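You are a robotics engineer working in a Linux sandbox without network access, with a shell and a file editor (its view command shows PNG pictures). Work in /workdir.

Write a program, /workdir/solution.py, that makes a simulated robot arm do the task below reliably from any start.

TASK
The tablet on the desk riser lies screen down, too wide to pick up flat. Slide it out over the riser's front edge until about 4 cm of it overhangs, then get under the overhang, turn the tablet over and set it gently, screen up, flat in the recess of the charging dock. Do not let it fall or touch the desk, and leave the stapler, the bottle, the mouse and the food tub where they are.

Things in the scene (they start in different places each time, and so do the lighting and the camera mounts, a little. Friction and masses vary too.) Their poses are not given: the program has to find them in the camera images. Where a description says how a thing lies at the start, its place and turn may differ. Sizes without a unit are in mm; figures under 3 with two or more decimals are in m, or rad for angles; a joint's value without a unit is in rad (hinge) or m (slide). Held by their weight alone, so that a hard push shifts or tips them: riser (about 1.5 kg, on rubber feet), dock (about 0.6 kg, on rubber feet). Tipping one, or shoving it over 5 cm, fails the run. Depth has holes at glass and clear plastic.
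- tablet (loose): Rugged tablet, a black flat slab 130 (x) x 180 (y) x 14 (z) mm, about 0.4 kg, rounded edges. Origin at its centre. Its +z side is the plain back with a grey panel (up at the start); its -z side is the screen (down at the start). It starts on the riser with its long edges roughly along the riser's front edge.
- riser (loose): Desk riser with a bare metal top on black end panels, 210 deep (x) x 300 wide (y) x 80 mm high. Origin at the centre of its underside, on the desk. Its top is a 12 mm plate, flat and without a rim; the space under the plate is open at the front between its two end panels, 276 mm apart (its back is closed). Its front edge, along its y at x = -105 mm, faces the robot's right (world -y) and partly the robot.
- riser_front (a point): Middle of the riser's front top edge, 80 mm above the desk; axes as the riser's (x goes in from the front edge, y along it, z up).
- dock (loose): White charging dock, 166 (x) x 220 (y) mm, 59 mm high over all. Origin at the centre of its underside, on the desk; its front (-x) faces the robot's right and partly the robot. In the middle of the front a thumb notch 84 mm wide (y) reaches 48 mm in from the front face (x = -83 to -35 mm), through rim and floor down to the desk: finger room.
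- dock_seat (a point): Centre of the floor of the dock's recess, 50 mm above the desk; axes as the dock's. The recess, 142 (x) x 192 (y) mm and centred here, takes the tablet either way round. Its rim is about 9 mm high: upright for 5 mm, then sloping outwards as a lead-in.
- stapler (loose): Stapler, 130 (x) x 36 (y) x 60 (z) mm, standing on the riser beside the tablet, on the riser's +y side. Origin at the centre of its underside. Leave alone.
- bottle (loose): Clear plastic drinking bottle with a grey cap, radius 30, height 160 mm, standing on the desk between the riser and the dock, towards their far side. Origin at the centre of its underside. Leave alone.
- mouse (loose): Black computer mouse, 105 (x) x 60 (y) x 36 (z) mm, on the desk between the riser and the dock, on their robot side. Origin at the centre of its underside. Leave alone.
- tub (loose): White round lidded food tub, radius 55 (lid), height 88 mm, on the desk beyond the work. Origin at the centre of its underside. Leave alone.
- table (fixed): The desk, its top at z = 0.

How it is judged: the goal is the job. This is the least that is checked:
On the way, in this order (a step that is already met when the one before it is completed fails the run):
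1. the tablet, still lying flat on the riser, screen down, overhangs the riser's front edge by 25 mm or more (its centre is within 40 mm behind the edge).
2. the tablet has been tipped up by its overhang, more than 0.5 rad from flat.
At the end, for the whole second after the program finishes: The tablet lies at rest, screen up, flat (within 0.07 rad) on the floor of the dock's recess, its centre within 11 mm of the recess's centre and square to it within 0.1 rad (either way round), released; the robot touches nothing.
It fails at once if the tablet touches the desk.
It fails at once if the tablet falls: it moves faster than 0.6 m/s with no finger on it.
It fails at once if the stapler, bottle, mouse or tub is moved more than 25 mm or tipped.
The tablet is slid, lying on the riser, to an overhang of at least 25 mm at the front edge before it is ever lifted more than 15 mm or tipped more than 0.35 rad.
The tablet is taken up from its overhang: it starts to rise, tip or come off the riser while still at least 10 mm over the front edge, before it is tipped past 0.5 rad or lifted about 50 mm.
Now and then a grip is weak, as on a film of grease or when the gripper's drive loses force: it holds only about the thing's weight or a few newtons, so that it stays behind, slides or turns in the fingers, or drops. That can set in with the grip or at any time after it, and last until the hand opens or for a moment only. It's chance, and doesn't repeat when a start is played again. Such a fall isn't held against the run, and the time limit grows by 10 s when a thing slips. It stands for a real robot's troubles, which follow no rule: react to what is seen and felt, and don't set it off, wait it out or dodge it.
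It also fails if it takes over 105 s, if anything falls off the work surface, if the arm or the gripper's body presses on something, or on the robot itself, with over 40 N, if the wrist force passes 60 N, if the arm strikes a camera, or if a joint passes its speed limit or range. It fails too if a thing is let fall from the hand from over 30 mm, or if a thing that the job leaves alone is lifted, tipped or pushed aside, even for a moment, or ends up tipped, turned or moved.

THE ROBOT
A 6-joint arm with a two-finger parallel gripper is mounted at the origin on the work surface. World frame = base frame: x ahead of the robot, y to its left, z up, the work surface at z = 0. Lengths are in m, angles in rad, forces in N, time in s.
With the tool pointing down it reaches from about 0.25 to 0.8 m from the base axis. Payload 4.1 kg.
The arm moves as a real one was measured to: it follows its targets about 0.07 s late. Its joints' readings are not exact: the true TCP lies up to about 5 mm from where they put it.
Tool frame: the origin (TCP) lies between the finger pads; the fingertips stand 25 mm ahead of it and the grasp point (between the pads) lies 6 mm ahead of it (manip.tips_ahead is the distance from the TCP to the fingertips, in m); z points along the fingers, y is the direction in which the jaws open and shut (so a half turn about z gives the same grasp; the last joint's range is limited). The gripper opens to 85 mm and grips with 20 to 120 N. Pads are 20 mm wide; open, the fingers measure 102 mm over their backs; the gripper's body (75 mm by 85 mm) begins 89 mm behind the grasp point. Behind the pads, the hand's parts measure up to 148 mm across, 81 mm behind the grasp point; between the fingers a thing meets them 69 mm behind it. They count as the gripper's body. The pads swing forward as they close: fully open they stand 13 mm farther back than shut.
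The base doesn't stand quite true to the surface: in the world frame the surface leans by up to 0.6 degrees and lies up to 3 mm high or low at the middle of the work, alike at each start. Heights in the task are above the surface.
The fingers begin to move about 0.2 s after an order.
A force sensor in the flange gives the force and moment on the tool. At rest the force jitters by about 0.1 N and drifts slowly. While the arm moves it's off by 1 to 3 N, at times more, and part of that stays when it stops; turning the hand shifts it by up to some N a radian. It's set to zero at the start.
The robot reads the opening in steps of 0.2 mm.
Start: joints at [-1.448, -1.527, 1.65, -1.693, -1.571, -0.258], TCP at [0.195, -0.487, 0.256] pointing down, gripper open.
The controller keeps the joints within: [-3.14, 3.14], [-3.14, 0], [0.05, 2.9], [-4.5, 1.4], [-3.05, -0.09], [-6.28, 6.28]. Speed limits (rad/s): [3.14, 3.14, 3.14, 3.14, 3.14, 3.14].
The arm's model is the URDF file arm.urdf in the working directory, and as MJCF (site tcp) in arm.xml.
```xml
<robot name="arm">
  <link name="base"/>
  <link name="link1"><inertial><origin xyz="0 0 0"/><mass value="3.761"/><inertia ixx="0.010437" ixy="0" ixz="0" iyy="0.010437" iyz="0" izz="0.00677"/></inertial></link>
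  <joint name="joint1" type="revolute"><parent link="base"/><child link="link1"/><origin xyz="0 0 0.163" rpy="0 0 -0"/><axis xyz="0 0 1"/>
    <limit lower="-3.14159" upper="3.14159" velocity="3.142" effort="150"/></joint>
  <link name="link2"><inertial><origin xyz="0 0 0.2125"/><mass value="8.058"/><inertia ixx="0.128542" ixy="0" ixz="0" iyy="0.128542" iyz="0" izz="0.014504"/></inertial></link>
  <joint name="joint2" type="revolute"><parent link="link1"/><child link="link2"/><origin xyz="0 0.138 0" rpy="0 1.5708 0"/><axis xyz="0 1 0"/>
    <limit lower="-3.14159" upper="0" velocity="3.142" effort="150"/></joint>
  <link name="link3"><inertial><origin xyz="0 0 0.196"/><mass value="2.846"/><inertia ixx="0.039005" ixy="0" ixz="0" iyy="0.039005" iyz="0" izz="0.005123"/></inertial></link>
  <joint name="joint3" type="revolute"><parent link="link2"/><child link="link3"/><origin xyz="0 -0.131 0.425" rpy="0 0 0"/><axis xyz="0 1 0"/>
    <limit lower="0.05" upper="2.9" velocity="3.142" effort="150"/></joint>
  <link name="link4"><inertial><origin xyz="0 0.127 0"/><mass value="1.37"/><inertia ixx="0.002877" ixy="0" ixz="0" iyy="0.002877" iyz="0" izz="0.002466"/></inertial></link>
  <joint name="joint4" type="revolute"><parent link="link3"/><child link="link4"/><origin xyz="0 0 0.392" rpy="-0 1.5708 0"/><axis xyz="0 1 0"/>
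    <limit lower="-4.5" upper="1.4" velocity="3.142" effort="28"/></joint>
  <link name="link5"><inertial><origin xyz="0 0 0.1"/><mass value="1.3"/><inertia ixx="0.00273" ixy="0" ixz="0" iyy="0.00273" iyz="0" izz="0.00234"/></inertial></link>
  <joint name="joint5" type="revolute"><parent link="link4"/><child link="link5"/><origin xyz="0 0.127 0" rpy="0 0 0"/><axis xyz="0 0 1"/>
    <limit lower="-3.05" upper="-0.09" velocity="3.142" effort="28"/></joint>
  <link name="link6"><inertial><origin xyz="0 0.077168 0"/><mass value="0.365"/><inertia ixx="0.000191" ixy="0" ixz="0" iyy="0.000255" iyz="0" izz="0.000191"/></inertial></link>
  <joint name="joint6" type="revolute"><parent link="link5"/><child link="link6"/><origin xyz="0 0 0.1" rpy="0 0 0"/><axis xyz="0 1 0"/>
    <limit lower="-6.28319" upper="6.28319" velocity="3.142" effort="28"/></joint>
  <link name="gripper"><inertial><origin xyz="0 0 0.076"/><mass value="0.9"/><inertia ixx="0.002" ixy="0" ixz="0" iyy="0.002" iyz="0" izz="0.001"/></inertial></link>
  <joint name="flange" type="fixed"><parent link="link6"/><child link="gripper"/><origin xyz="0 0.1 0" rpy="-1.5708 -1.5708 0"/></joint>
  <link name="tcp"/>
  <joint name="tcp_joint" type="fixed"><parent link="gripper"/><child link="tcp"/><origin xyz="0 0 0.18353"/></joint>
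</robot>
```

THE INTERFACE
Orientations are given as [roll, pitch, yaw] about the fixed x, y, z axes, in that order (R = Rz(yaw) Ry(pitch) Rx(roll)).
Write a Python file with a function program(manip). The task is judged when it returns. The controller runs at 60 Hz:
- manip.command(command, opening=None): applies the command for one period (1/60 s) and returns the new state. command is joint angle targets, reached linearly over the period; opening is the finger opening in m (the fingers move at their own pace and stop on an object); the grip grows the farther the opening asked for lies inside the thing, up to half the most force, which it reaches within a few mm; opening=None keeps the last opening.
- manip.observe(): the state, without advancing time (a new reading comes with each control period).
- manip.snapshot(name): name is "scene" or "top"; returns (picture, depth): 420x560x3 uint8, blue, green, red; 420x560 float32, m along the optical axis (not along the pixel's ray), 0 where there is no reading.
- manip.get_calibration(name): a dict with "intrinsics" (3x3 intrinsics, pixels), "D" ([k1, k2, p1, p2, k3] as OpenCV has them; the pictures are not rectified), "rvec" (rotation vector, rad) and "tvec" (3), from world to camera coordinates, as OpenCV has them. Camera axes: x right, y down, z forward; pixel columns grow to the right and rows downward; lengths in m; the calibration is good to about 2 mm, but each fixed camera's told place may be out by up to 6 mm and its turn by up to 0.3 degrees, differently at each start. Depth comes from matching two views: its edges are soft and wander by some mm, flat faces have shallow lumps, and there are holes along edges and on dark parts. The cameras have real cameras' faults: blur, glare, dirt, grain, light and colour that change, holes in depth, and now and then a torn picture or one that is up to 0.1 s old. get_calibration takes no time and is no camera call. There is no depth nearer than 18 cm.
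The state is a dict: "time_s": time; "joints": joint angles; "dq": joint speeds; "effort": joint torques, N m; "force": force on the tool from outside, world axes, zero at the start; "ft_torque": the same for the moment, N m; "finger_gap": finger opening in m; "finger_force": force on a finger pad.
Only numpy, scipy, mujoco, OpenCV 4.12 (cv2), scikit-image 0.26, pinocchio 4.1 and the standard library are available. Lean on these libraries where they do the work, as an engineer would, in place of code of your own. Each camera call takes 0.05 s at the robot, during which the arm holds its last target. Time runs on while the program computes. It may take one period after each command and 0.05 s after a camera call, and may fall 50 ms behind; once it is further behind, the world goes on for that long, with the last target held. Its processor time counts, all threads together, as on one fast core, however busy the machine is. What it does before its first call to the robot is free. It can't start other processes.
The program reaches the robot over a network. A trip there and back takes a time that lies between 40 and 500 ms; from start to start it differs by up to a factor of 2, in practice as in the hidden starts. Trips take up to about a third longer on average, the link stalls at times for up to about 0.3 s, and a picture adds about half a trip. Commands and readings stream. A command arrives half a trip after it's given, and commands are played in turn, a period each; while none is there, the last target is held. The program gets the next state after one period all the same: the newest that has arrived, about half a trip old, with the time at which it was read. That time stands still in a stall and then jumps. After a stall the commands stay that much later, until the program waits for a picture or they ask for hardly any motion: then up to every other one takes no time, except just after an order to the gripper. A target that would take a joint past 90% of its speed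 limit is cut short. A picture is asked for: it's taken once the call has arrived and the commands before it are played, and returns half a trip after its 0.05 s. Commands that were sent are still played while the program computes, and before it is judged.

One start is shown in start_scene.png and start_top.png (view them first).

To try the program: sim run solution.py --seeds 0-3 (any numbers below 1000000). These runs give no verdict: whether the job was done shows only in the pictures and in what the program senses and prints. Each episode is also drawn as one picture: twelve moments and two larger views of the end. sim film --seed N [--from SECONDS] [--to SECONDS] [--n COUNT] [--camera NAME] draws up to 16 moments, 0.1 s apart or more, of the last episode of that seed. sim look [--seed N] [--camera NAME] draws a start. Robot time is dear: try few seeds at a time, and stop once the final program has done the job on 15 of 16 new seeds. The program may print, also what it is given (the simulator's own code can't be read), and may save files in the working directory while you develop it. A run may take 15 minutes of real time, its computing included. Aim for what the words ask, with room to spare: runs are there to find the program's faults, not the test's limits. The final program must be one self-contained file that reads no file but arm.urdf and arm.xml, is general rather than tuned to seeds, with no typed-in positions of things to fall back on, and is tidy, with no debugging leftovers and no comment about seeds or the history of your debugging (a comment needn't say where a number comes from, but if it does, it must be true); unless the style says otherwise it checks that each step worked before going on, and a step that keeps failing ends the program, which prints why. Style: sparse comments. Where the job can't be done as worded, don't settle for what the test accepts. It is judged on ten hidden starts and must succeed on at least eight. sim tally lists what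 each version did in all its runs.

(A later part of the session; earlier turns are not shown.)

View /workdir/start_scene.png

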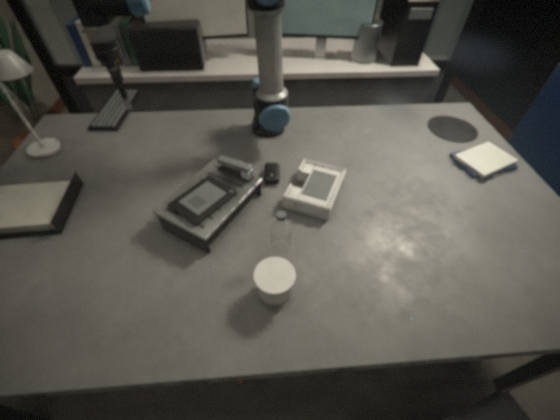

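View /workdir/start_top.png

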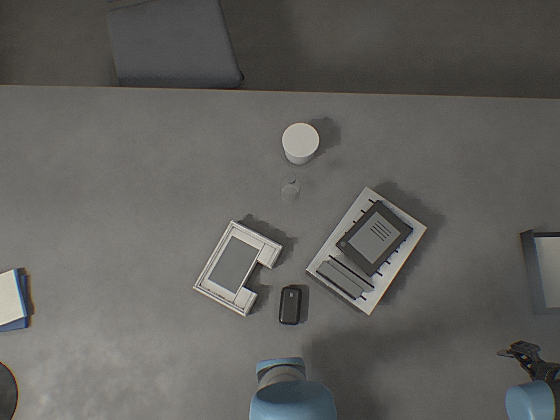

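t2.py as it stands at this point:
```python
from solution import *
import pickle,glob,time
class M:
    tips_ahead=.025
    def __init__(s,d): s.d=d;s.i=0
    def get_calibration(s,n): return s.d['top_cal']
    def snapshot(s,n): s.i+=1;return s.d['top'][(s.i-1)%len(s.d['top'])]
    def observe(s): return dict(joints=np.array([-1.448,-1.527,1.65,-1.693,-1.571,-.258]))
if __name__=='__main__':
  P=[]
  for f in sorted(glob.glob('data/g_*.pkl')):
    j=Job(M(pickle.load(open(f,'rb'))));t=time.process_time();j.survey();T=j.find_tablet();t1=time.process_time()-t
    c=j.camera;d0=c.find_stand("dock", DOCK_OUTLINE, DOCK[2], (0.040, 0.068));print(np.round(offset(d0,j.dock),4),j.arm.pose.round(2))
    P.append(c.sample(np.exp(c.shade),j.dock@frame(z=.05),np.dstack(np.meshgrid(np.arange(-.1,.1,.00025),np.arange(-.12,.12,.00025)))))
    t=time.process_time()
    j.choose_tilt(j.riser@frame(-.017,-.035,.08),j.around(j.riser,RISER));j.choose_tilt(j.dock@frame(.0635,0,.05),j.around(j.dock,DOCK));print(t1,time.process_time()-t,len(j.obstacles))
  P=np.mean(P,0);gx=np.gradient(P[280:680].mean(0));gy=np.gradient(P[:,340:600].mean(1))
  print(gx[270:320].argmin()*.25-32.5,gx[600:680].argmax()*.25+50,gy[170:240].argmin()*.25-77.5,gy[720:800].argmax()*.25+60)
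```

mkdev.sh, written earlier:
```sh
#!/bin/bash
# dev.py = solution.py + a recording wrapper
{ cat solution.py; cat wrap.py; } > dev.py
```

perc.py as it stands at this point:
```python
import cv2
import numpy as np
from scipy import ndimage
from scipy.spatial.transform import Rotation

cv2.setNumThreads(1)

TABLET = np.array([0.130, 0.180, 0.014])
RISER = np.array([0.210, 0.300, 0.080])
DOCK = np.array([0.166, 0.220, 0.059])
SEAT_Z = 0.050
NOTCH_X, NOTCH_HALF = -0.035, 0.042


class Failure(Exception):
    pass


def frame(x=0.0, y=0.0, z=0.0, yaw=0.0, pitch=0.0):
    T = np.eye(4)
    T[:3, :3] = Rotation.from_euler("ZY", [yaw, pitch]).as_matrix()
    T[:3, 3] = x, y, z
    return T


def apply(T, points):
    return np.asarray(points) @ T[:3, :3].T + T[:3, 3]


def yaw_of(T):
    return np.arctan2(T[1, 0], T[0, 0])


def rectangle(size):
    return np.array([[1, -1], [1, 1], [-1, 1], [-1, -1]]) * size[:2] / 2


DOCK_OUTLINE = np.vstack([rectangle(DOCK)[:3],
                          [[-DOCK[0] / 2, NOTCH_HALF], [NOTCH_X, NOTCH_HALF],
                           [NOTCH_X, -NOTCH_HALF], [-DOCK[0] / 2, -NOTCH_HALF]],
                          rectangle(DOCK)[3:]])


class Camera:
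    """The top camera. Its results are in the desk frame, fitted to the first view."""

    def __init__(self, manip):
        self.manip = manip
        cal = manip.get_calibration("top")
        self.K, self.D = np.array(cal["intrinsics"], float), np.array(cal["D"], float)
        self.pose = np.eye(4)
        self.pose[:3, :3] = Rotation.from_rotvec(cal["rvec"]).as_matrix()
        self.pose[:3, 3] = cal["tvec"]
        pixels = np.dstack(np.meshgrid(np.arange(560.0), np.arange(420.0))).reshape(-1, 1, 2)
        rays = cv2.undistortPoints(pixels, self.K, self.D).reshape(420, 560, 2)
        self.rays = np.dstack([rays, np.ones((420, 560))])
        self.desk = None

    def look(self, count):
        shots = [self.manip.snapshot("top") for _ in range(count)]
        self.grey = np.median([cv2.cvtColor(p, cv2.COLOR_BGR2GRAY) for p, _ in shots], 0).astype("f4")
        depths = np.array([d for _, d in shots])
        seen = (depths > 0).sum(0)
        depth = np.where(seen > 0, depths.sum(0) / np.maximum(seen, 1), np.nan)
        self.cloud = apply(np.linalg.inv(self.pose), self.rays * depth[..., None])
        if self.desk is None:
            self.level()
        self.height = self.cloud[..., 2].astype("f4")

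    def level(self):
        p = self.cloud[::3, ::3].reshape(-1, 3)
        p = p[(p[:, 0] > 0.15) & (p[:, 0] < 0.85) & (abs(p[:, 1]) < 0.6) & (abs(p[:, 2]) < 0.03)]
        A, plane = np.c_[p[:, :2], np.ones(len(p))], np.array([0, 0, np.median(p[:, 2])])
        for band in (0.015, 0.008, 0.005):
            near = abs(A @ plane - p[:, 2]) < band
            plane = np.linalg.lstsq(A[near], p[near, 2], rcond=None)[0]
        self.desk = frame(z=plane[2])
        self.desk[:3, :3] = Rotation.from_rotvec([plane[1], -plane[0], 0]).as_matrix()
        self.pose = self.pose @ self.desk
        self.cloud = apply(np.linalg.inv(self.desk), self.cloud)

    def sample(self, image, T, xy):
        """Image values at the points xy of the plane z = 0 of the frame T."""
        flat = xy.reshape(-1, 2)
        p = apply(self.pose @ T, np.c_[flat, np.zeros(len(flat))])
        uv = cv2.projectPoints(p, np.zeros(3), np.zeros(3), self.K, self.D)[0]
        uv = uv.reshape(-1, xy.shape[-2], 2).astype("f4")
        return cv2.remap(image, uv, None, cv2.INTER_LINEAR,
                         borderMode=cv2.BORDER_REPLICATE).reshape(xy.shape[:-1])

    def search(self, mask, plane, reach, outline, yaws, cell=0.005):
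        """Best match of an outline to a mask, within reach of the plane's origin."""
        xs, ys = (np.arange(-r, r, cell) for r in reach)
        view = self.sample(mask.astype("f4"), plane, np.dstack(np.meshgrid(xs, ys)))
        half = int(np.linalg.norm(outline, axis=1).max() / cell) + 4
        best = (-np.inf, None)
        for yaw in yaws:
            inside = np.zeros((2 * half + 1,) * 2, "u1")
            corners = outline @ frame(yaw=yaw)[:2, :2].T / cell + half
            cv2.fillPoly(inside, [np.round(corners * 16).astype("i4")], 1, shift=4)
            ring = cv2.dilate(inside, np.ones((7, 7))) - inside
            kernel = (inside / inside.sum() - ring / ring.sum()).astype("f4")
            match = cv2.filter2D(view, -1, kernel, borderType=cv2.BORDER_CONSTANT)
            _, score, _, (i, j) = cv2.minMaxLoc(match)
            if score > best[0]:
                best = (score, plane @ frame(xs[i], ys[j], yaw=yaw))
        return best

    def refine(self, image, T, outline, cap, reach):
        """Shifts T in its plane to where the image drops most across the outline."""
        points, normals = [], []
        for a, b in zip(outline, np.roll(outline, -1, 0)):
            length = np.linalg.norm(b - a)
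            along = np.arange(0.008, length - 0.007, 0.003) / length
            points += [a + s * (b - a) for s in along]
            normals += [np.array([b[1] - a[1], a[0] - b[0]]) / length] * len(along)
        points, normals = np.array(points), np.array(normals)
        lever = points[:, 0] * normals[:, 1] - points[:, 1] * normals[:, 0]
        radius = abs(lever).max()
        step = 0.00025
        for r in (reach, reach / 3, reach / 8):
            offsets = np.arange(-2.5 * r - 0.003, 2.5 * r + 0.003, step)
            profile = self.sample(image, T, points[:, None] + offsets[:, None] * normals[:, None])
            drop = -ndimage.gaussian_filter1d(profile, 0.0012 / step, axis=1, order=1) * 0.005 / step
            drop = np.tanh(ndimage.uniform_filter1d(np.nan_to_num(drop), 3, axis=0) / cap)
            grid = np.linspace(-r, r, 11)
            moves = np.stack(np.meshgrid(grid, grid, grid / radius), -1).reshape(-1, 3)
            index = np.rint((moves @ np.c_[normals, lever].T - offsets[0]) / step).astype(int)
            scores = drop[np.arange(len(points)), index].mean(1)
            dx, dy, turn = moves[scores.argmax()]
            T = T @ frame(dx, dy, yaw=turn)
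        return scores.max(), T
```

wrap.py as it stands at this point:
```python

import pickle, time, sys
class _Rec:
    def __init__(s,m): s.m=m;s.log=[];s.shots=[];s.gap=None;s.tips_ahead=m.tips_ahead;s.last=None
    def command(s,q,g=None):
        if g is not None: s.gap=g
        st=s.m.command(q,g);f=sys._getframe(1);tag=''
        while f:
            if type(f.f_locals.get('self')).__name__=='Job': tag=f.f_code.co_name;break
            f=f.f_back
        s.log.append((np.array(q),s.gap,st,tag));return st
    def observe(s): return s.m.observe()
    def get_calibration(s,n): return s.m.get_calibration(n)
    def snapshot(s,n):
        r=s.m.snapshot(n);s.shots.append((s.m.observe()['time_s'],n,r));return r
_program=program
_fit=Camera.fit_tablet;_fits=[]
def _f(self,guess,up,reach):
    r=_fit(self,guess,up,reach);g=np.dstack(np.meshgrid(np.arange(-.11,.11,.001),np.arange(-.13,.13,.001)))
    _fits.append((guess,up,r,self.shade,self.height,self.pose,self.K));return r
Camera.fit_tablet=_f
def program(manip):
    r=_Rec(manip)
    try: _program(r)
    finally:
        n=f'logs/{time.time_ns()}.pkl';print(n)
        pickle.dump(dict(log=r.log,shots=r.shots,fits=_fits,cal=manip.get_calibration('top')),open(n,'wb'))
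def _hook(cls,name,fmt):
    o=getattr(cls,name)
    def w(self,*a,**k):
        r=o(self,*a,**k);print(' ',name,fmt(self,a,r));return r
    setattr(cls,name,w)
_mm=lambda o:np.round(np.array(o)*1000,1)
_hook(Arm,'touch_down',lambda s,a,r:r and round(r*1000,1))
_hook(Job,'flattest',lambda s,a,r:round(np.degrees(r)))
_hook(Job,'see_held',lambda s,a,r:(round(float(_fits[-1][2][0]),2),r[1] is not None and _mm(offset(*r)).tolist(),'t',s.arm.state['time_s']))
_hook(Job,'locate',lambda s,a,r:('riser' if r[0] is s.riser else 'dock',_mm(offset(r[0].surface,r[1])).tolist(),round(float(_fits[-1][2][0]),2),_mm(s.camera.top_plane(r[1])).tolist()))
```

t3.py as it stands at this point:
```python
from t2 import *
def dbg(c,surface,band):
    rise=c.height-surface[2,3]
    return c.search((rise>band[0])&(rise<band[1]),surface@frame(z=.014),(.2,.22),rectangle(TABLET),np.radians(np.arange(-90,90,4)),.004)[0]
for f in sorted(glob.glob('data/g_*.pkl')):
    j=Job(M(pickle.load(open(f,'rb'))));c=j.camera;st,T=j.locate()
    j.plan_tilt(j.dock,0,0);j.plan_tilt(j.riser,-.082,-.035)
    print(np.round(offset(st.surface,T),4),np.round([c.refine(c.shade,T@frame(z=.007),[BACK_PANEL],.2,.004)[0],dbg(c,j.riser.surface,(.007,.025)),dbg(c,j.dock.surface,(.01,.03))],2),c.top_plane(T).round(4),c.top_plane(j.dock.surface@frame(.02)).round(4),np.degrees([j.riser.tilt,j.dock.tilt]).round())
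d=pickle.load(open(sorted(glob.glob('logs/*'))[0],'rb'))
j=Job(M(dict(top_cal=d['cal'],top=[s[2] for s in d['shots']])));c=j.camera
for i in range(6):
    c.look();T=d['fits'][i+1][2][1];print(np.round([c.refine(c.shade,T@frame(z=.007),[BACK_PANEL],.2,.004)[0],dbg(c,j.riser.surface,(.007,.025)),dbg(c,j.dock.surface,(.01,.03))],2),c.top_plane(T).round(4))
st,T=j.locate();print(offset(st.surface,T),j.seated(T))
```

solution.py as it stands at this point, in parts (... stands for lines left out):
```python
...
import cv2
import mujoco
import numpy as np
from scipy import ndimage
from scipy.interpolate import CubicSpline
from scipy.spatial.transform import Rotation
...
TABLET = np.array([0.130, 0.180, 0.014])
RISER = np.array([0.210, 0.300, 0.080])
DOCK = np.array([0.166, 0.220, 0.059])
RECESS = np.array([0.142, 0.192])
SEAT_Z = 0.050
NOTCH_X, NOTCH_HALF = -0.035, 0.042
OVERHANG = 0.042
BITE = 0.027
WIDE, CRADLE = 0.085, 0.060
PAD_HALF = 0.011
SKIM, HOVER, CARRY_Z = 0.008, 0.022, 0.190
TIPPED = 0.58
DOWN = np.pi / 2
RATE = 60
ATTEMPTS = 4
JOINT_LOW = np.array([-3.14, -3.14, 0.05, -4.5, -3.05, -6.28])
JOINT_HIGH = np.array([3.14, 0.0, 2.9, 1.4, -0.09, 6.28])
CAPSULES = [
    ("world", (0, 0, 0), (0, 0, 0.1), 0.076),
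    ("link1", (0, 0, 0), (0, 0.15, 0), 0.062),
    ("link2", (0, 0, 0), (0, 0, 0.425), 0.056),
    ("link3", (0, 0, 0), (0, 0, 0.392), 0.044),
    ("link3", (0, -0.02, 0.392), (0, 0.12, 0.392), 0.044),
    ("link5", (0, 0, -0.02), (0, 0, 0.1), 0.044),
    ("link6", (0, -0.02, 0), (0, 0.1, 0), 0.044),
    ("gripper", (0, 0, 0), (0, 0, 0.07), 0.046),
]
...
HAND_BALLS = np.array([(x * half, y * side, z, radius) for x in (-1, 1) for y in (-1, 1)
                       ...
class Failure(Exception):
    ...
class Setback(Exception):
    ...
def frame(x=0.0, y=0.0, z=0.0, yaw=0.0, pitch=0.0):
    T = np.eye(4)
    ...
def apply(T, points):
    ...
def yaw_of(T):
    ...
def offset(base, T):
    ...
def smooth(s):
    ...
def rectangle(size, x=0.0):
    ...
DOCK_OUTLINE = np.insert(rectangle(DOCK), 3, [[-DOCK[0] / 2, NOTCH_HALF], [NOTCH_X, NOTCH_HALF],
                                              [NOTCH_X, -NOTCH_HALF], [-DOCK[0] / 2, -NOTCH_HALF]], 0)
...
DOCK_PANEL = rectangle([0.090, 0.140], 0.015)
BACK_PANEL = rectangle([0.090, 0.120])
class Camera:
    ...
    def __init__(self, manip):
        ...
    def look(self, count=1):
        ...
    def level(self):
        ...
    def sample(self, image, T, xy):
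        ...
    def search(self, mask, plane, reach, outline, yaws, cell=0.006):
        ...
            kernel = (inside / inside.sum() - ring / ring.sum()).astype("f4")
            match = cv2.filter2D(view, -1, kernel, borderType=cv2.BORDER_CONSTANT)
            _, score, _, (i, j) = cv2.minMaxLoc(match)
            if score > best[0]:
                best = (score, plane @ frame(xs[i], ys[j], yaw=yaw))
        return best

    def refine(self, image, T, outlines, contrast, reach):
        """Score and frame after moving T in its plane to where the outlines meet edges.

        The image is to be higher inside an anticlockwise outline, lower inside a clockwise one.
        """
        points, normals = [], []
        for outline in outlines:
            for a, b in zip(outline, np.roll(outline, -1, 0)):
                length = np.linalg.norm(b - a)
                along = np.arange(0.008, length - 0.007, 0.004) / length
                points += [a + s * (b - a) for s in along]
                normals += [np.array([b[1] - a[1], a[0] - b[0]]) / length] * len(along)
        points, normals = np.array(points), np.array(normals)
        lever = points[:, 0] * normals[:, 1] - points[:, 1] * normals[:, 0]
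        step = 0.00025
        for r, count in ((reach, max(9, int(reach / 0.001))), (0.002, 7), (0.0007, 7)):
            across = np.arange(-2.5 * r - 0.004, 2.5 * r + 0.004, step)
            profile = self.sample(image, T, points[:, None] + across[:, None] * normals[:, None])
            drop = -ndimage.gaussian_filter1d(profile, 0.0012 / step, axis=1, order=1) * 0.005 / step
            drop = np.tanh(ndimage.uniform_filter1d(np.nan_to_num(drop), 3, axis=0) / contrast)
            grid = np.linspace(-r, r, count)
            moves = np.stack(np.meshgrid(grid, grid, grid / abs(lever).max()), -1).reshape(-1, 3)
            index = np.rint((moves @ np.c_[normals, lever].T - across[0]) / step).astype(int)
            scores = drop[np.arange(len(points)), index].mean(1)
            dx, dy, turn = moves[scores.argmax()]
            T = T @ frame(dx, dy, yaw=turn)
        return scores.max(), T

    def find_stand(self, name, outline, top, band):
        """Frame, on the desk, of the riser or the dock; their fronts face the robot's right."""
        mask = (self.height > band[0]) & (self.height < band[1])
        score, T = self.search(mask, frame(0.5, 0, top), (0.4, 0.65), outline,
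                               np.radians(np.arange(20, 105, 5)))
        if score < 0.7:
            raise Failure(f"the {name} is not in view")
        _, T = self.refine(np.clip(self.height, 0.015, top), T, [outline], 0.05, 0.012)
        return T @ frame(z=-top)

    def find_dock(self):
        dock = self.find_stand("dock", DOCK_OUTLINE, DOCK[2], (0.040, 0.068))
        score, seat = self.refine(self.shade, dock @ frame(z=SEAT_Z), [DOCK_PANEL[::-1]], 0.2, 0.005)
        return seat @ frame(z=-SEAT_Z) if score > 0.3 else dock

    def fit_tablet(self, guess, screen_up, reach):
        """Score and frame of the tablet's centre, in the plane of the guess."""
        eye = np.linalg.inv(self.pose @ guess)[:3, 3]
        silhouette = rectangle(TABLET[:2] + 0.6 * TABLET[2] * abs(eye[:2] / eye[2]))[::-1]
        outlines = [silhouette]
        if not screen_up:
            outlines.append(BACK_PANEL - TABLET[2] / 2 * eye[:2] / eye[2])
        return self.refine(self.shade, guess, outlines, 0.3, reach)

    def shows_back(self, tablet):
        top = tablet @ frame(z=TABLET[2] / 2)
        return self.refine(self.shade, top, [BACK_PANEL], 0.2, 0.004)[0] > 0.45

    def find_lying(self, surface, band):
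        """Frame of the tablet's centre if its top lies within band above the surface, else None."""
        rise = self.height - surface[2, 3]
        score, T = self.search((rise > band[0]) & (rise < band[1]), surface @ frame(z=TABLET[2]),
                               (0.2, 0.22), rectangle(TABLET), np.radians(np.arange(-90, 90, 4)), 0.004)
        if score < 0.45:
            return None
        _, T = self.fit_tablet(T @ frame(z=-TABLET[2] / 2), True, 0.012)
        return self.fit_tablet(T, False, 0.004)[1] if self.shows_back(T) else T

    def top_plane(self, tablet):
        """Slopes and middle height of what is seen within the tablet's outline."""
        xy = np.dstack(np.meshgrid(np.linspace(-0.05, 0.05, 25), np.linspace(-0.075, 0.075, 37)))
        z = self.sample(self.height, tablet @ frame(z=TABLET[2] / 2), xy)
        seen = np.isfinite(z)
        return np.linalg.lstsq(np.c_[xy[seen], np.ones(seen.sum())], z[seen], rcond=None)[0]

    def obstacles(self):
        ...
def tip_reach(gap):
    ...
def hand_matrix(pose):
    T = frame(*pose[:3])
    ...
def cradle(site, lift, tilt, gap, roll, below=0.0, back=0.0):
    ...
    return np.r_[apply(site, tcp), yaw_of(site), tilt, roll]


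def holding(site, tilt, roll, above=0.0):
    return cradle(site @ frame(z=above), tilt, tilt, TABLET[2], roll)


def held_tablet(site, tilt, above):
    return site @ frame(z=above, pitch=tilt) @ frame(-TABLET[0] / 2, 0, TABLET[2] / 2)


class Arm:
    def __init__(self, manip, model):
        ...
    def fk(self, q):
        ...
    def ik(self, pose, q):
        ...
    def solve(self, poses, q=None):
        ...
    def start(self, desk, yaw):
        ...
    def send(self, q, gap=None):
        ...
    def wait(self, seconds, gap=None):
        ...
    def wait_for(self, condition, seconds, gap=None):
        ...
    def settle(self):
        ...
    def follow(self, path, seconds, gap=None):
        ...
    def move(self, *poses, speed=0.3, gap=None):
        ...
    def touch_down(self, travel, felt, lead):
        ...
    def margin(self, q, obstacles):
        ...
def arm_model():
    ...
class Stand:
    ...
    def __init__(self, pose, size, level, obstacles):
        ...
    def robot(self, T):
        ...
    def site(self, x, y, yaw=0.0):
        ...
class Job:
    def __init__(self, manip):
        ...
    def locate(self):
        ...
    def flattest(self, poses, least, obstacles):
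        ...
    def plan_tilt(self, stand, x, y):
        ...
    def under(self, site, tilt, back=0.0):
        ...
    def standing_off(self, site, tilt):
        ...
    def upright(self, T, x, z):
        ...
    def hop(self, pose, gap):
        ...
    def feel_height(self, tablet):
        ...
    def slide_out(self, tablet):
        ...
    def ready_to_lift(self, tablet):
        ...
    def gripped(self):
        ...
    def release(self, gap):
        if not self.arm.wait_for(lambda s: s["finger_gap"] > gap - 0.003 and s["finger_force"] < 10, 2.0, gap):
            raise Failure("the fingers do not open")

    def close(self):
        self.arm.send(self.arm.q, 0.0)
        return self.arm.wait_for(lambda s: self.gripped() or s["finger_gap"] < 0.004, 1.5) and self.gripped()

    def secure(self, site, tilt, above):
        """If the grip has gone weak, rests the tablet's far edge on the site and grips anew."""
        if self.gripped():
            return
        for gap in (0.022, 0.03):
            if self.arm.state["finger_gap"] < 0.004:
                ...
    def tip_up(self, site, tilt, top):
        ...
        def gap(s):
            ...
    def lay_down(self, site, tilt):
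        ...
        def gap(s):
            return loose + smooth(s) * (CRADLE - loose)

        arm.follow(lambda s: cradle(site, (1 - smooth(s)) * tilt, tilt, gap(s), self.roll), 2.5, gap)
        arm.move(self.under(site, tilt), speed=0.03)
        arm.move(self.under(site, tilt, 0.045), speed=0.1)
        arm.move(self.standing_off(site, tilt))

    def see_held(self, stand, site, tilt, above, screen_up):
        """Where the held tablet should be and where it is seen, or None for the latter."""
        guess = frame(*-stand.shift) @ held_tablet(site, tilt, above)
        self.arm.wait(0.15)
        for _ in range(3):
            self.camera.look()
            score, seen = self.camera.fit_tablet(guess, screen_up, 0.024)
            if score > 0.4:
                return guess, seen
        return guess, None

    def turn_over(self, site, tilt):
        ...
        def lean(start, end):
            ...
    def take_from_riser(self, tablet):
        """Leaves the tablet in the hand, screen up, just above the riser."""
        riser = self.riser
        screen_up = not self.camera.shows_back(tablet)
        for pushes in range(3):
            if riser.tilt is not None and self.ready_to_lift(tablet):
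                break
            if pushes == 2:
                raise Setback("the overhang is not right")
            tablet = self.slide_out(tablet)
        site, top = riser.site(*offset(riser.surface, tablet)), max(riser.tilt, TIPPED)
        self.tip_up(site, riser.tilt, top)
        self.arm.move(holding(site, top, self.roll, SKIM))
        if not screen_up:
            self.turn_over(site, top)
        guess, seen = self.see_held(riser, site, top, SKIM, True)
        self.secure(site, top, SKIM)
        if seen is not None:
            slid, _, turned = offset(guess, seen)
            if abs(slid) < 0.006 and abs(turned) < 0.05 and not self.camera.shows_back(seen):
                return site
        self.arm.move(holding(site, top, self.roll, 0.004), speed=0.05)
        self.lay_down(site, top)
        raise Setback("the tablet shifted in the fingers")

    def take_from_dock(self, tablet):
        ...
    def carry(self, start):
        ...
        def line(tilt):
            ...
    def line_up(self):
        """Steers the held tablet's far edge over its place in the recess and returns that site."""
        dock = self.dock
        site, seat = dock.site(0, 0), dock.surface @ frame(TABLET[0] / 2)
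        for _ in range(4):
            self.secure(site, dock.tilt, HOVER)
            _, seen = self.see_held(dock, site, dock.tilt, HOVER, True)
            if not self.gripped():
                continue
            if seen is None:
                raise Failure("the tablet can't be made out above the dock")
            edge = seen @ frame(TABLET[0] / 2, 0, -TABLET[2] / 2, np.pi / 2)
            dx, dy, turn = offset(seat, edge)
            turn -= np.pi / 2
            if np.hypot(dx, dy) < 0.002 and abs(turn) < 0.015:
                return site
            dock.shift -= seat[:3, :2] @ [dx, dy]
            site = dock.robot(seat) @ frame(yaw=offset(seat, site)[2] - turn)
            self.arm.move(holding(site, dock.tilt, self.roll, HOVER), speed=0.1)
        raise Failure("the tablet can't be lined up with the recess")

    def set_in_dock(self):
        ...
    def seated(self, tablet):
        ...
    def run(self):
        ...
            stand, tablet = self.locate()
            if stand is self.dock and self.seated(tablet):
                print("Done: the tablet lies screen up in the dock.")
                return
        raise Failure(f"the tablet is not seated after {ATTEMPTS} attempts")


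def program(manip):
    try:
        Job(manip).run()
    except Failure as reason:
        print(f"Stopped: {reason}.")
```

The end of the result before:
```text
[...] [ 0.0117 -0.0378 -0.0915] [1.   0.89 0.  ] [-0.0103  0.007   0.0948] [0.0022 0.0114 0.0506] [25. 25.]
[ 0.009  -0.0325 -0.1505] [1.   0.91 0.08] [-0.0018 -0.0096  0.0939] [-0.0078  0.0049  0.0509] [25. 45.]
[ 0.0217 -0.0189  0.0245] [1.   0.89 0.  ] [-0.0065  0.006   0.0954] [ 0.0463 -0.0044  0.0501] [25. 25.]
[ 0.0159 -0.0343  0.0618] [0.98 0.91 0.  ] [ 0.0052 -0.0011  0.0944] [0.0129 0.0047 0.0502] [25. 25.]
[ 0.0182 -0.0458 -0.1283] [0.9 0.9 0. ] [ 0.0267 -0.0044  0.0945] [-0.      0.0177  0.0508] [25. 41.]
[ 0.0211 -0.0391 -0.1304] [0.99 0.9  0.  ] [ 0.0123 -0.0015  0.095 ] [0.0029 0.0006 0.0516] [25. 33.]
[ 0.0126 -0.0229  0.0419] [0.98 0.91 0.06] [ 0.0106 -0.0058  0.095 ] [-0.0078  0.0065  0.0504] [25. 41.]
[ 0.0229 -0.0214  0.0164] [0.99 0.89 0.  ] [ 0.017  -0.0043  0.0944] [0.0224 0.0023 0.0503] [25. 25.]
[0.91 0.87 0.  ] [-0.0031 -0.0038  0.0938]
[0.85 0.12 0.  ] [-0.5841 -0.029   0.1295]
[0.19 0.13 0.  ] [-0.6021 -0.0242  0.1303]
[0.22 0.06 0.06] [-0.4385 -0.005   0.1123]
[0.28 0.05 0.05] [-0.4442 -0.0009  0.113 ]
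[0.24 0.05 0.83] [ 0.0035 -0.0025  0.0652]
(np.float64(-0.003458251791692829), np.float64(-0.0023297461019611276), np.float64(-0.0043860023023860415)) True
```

```bash
cd /workdir; cat > t4.py <<'E'
from t2 import *
f=sorted(glob.glob('data/g_*.pkl'))[3]
j=Job(M(pickle.load(open(f,'rb'))));c=j.camera;st,T=j.locate()
gr=np.dstack(np.meshgrid(np.arange(-.11,.11,.0005),np.arange(-.13,.13,.0005)))
P=[c.sample(np.exp(c.shade),T@frame(z=.007),gr),np.nan_to_num(c.sample(c.height,T@frame(z=.007),gr)-.07)*8000]
for i in range(2): c.look();P.append(c.sample(np.exp(c.shade),T@frame(z=.007),gr))
for p in P:
    cv2.rectangle(p,(90,80),(350,440),255);cv2.rectangle(p,(130,140),(310,380),0)
cv2.imwrite('a.png',np.clip(np.hstack(P),0,255).astype('u1'))
E
python3 t4.py
```

View /workdir/a.png

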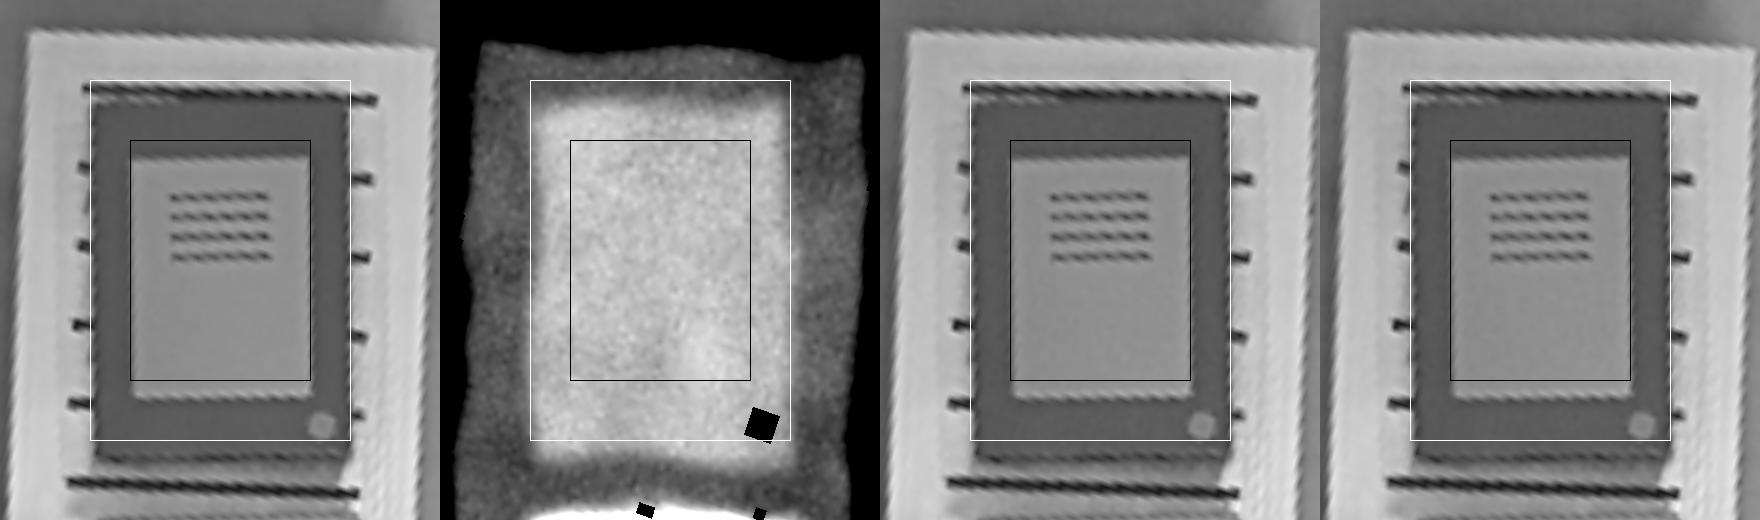

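```bash
cd /workdir; python3 - <<'E'
s=open('solution.py').read()
a=s.index("    def fit_tablet");b=s.index("    def find_lying")
s=s[:a]+'''    def fit_outline(self, guess, reach):
        """Score and frame of the tablet's centre by its dark silhouette, in the plane of the guess."""
        eye = np.linalg.inv(self.pose @ guess)[:3, 3]
        silhouette = rectangle(TABLET[:2] + 0.6 * TABLET[2] * abs(eye[:2] / eye[2]))
        return self.refine(self.shade, guess, silhouette[::-1], 0.3, reach)

    def fit_back(self, guess):
        """Frame of the tablet's centre by the panel on its back, or None if that isn't up."""
        score, T = self.refine(self.shade, guess @ frame(z=TABLET[2] / 2), BACK_PANEL, 0.2, 0.008)
        return T @ frame(z=-TABLET[2] / 2) if score > 0.65 else None

    def shows_back(self, tablet):
        return self.fit_back(tablet) is not None

'''+s[b:]
a=s.index("        _, T = self.fit_tablet(T @");b=s.index("    def top_plane")
s=s[:a]+'''        T = T @ frame(z=-TABLET[2] / 2)
        back = self.fit_back(T)
        return self.fit_outline(T, 0.010)[1] if back is None else back

'''+s[b:]
s=s.replace("def refine(self, image, T, outlines,","def refine(self, image, T, outline,").replace("where the outlines meet edges","where the outline meets edges")
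s=s.replace('''        for outline in outlines:
            for a, b in zip(outline, np.roll(outline, -1, 0)):
                length = np.linalg.norm(b - a)
                along = np.arange(0.008, length - 0.007, 0.004) / length
                points += [a + s * (b - a) for s in along]
                normals += [np.array([b[1] - a[1], a[0] - b[0]]) / length] * len(along)
''','''        for a, b in zip(outline, np.roll(outline, -1, 0)):
            length = np.linalg.norm(b - a)
            along = np.arange(0.008, length - 0.007, 0.004) / length
            points += [a + s * (b - a) for s in along]
            normals += [np.array([b[1] - a[1], a[0] - b[0]]) / length] * len(along)
''')
s=s.replace("T, [outline], 0.05","T, outline, 0.05").replace("[DOCK_PANEL[::-1]]","DOCK_PANEL[::-1]")
s=s.replace("tilt, above, screen_up):","tilt, above):").replace("fit_tablet(guess, screen_up, 0.024)","fit_outline(guess, 0.024)").replace("SKIM, True)","SKIM)").replace("HOVER, True)","HOVER)")
open('solution.py','w').write(s)
s=open('wrap.py').read()
a=s.index("_fit=Camera");b=s.index("def program")
s=s[:a]+'''_fit=Camera.fit_outline;_fits=[]
def _f(self,guess,reach):
    r=_fit(self,guess,reach);_fits.append((guess,True,r,self.shade,self.height,self.pose,self.K));return r
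Camera.fit_outline=_f
'''+s[b:]
s=s.replace("round(float(_fits[-1][2][0]),2),_mm(s.camera.top","round(float(s.camera.refine(s.camera.shade,r[1]@frame(z=.007),BACK_PANEL,.2,.008)[0]),2),_mm(s.camera.top")
open('wrap.py','w').write(s)
E
sed -i 's/\[BACK_PANEL\],.2,.004/BACK_PANEL,.2,.008/' t3.py; python3 t3.py; ./mkdev.sh; time sim run dev.py --seeds 1-4
```

```text
[ 0.0166 -0.0287 -0.0221] [1.   0.84 0.  ] [-0.003  -0.0063  0.0948] [0.0119 0.0048 0.0507] [25. 25.]
[ 0.0216 -0.0201  0.1175] [0.92 0.91 0.  ] [-0.0009  0.0041  0.0942] [0.0254 0.0044 0.0505] [25. 25.]
[ 0.003  -0.0337 -0.0221] [1.   0.89 0.  ] [0.0148 0.0017 0.0952] [ 0.007  -0.0125  0.0513] [25. 37.]
[ 0.0007 -0.0243 -0.0567] [1.   0.89 0.  ] [-0.0026 -0.0004  0.0939] [0.0136 0.0027 0.0504] [25. 25.]
[ 0.0105 -0.0413 -0.0752] [1.   0.89 0.  ] [-0.0119  0.0168  0.0945] [ 0.0161 -0.      0.051 ] [25. 25.]
[ 0.0037 -0.043  -0.1572] [1.   0.91 0.02] [-0.014  -0.0061  0.0946] [ 0.0228 -0.0004  0.0508] [25. 25.]
[ 0.0123 -0.0178 -0.0176] [1.   0.89 0.  ] [-0.0048 -0.0022  0.0939] [0.0245 0.0038 0.0511] [25. 25.]
[ 0.0216 -0.0279 -0.0221] [1.  0.9 0. ] [ 0.0082 -0.0046  0.0939] [-0.0007  0.0062  0.0506] [25. 25.]
[ 0.012  -0.0377 -0.1047] [1.   0.89 0.  ] [-0.0108  0.0072  0.0948] [0.0022 0.0114 0.0506] [25. 25.]
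[ 0.0097 -0.0312 -0.1617] [1.   0.91 0.08] [-0.0012 -0.0098  0.0939] [-0.0078  0.0049  0.0509] [25. 45.]
[ 0.0215 -0.0193  0.0221] [1.   0.89 0.  ] [-0.0066  0.0061  0.0954] [ 0.0463 -0.0044  0.0501] [25. 25.]
[ 0.0152 -0.0336  0.0561] [0.98 0.91 0.  ] [ 0.0059 -0.0015  0.0944] [0.0129 0.0047 0.0502] [25. 25.]
[ 0.0182 -0.046  -0.1304] [0.9 0.9 0. ] [ 0.0266 -0.0042  0.0945] [-0.      0.0177  0.0508] [25. 41.]
[ 0.0216 -0.039  -0.1387] [0.99 0.9  0.  ] [ 0.0119 -0.0016  0.095 ] [0.0029 0.0006 0.0516] [25. 33.]
[ 0.0127 -0.0237  0.0477] [0.98 0.91 0.06] [ 0.0102 -0.0057  0.095 ] [-0.0078  0.0065  0.0504] [25. 41.]
[ 0.0227 -0.0215  0.0131] [0.99 0.89 0.  ] [ 0.0171 -0.0042  0.0944] [0.0224 0.0023 0.0503] [25. 25.]
[0.91 0.87 0.  ] [-0.0031 -0.0038  0.0938]
[0.85 0.12 0.  ] [-0.5841 -0.029   0.1295]
[0.19 0.13 0.  ] [-0.6021 -0.0242  0.1303]
[0.27 0.06 0.06] [-0.4385 -0.005   0.1123]
[0.28 0.05 0.05] [-0.4442 -0.0009  0.113 ]
[0.24 0.05 0.83] [ 0.0035 -0.0025  0.0652]
(np.float64(-0.0034352897838492427), np.float64(-0.002389128225002257), np.float64(-0.005113642808724438)) True
seed 1: ran (54.36 s, 1.13 s of it while the program computed)
  peaks (forces smoothed over 0.04 s; joint_speed as a share of its limit): {'wrist_N': 19.8, 'joint_speed': 0.73}
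  printed:
      locate ('riser', [0.7, -24.3, -56.7], 1.0, [-2.6, -0.4, 93.9])
      flattest 25
      touch_down 17.9
      flattest 25
      locate ('riser', [-72.2, -29.8, 9.3], 1.0, [-7.6, -15.5, 94.5])
      flattest 25
      locate ('riser', [-81.9, -30.1, 13.8], 1.0, [-14.8, -11.7, 94.8])
      see_held (0.71, [3.2, 18.3, 10.6], 't', 36.475)
      flattest 25
      see_held (0.9, [9.4, 18.0, 9.8], 't', 39.85)
      see_held (0.94, [-1.3, -0.4, 4.6], 't', 41.2667)
      touch_down 9.6
      locate ('dock', [-0.5, -0.8, 11.2], 0.2, [12.5, -0.3, 64.1])
    Done: the tablet lies screen up in the dock.
    logs/1799218096416865720.pkl
seed 2: ran (51.28 s, 1.22 s of it while the program computed)
  peaks (forces smoothed over 0.04 s; joint_speed as a share of its limit): {'wrist_N': 14.24, 'joint_speed': 0.73}
  printed:
      locate ('riser', [16.6, -28.7, -22.1], 1.0, [-3.0, -6.3, 94.8])
      flattest 25
      touch_down 16.5
      flattest 25
      locate ('riser', [-75.0, -31.0, 13.8], 1.0, [11.3, 2.3, 94.9])
      flattest 25
      locate ('riser', [-82.0, -31.2, 9.3], 1.0, [11.7, -0.9, 94.9])
      see_held (0.94, [-0.5, -8.2, -1.7], 't', 36.0917)
      flattest 25
      see_held (0.94, [9.8, -10.1, 9.6], 't', 39.0417)
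      see_held (0.87, [-0.8, 0.6, 1.7], 't', 40.2167)
      touch_down 7.6
      locate ('dock', [-1.1, -0.9, 1.0], 0.29, [-19.2, -0.3, 64.7])
    Done: the tablet lies screen up in the dock.
    logs/1799218097740014649.pkl
seed 3: stopped at 103.20 s: the program stopped with an error, or used up its computing time (103.2 s, 1.93 s of it while the program computed)
  peaks (forces smoothed over 0.04 s; joint_speed as a share of its limit): {'wrist_N': 24.19, 'joint_speed': 0.73}
  printed:
    Traceback (most recent call last):
      File "/workdir/dev.py", line 753, in program
        pickle.dump(dict(log=r.log,shots=r.shots,fits=_fits,cal=manip.get_calibration('top')),open(n,'wb'))
        ~~~~~~~~~~~^^^^^^^^^^^^^^^^^^^^^^^^^^^^^^^^^^^^^^^^^^^^^^^^^^^^^^^^^^^^^^^^^^^^^^^^^^^^^^^^^^^^^^^^
    OSError: [Errno 27] File too large
      locate ('riser', [3.0, -33.7, -22.1], 1.0, [14.8, 1.7, 95.2])
      flattest 37
      touch_down 14.5
      flattest 25
      locate ('riser', [-84.1, -34.6, 13.8], 1.0, [4.5, 1.2, 94.9])
      see_held (0.62, [2.9, -5.0, 6.9], 't', 28.7917)
      flattest 37
      see_held (0.94, [-0.8, -5.2, 17.9], 't', 32.4583)
      see_held (0.96, [1.3, -0.4, 9.8], 't', 33.6833)
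      touch_down 8.1
      locate ('dock', [2.3, -0.0, 5.6], 0.18, [-50.7, -3.5, 66.6])
      see_held (0.96, [4.8, 0.6, 12.7], 't', 50.7667)
      see_held (0.94, [-3.4, -1.3, -10.2], 't', 51.9667)
      see_held (0.92, [-0.1, 0.8, -9.8], 't', 53.225)
      touch_down 4.5
      locate ('dock', [13.1, 0.4, 2.8], 0.19, [-10.3, -8.8, 65.1])
      see_held (0.97, [5.9, 0.8, 17.9], 't', 69.8833)
      see_held (0.91, [-10.5, -2.5, 26.0], 't', 71.0667)
      see_held (0.94, [5.7, -1.0, 18.3], 't', 72.325)
      see_held (0.96, [-0.8, -1.0, 17.9], 't', 73.5083)
      touch_down 4.7
      locate ('dock', [1.7, 0.3, 2.1], 0.19, [-56.5, -1.3, 66.6])
      see_held (0.96, [4.5, 0.8, 26.4], 't', 90.275)
      see_held (0.96, [-4.8, -2.7, 7.4], 't', 91.475)
      see_held (0.95, [0.8, -0.1, 9.8], 't', 92.7333)
      touch_down 3.9
      locate ('dock', [3.4, 0.2, 16.5], 0.19, [-48.2, -5.9, 66.3])
    Done: the tablet lies screen up in the dock.
    logs/1799218218643466296.pkl
seed 4: ran (41.61 s, 1.02 s of it while the program computed)
  peaks (forces smoothed over 0.04 s; joint_speed as a share of its limit): {'wrist_N': 16.96, 'joint_speed': 0.73}
  printed:
      locate ('riser', [12.3, -17.8, -17.6], 1.0, [-4.8, -2.2, 93.9])
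      flattest 25
      touch_down 11.0
      flattest 25
      locate ('riser', [-84.0, -28.2, 8.0], 1.0, [-5.9, -7.2, 94.4])
      see_held (0.88, [2.0, 3.2, -17.9], 't', 27.05)
      flattest 25
      see_held (0.89, [-0.0, 6.2, -6.3], 't', 29.7167)
      see_held (0.91, [0.2, 1.0, 2.1], 't', 30.675)
      touch_down 7.9
      locate ('dock', [-0.3, -0.9, 2.7], 0.25, [11.7, 1.9, 64.5])
    Done: the tablet lies screen up in the dock.
    logs/1799218076202449378.pkl
seed 1 drawn, picture: /workdir/pics/film_21_1.png
seed 2 drawn, picture: /workdir/pics/film_21_2.png
seed 3 drawn, picture: /workdir/pics/film_21_3.png
seed 4 drawn, picture: /workdir/pics/film_21_4.png
4 run

real	4m0.802s
user	0m0.057s
sys	0m0.024s
```

```bash
cd /workdir; sim film --seed 3 --from 33 --to 42 --n 4 --camera top; ls -la logs pics
```

View /workdir/pics/film_21_3.png

```text
picture: /workdir/pics/part_1_3.png
logs:
total 178916
drwxr-xr-x 2 agent agent     4096 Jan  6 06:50 .
drwxr-xr-x 5 agent agent     4096 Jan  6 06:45 ..
-rw-r--r-- 1 agent agent 29016848 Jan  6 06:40 1799217613730629337.pkl
-rw-r--r-- 1 agent agent 26652209 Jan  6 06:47 1799218076202449378.pkl
-rw-r--r-- 1 agent agent 30236416 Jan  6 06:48 1799218096416865720.pkl
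-rw-r--r-- 1 agent agent 30181552 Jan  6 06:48 1799218097740014649.pkl
-rw-r--r-- 1 agent agent 67108864 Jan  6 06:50 1799218218643466296.pkl

pics:
total 10584
drwxr-xr-x 2 agent agent    4096 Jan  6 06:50 .
drwxr-xr-x 5 agent agent    4096 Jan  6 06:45 ..
-rw-r--r-- 1 agent agent 1823205 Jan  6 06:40 film_17_0.png
-rw-r--r-- 1 agent agent 1815036 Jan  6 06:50 film_21_1.png
-rw-r--r-- 1 agent agent 1850034 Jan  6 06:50 film_21_2.png
-rw-r--r-- 1 agent agent 1624544 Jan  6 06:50 film_21_3.png
-rw-r--r-- 1 agent agent 1810258 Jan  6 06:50 film_21_4.png
-rw-r--r-- 1 agent agent  268780 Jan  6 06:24 look_1.png
-rw-r--r-- 1 agent agent  362976 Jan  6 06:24 part_0_1.png
-rw-r--r-- 1 agent agent 1261443 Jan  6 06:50 part_1_3.png
```

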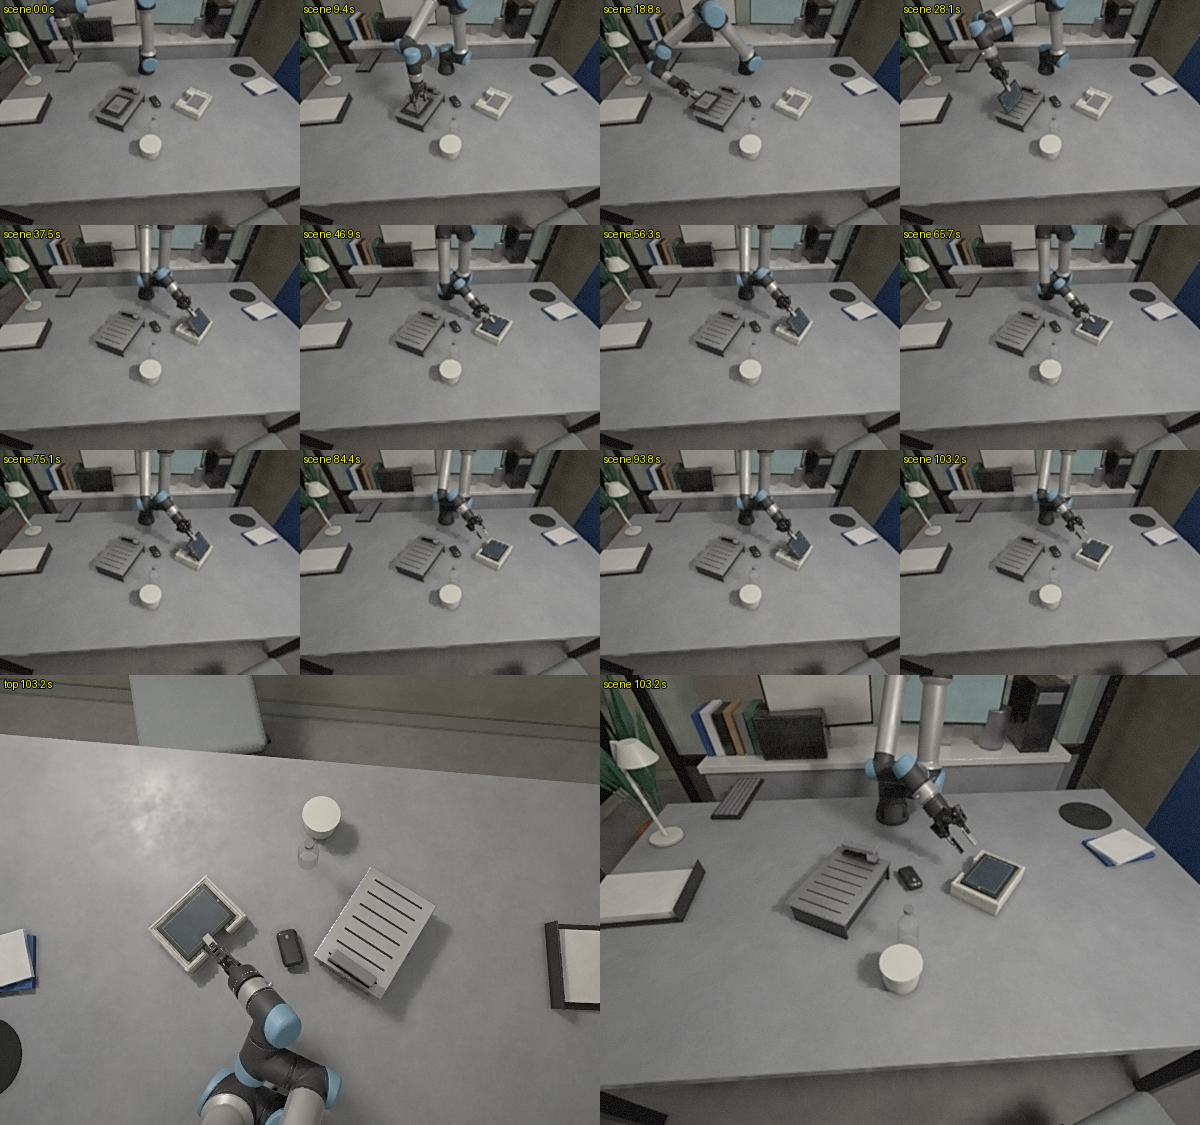

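```bash
cd /workdir; python3 - <<'E'
import pickle
u=pickle._Unpickler(open('logs/1799218218643466296.pkl','rb'))
try:u.load()
except Exception as e:print(repr(e))
m=u.memo
L=[v for v in m.values() if isinstance(v,list) and len(v)>0 and isinstance(v[0],tuple)]
log=[l for l in L if len(l[0])==4][0];shots=[l for l in L if len(l[0])==3][0]
fits=[v for v in m.values() if isinstance(v,tuple) and len(v)==7]
print(len(log),len(shots),len(fits))
pickle.dump(dict(log=log,shots=shots,fits=fits[:8]),open('s3.pkl','wb'))
E
rm logs/1799218218643466296.pkl; python3 pl.py s3.pkl 30 72
```

View /workdir/a.png

```text
EOFError()
5003 30 8
```

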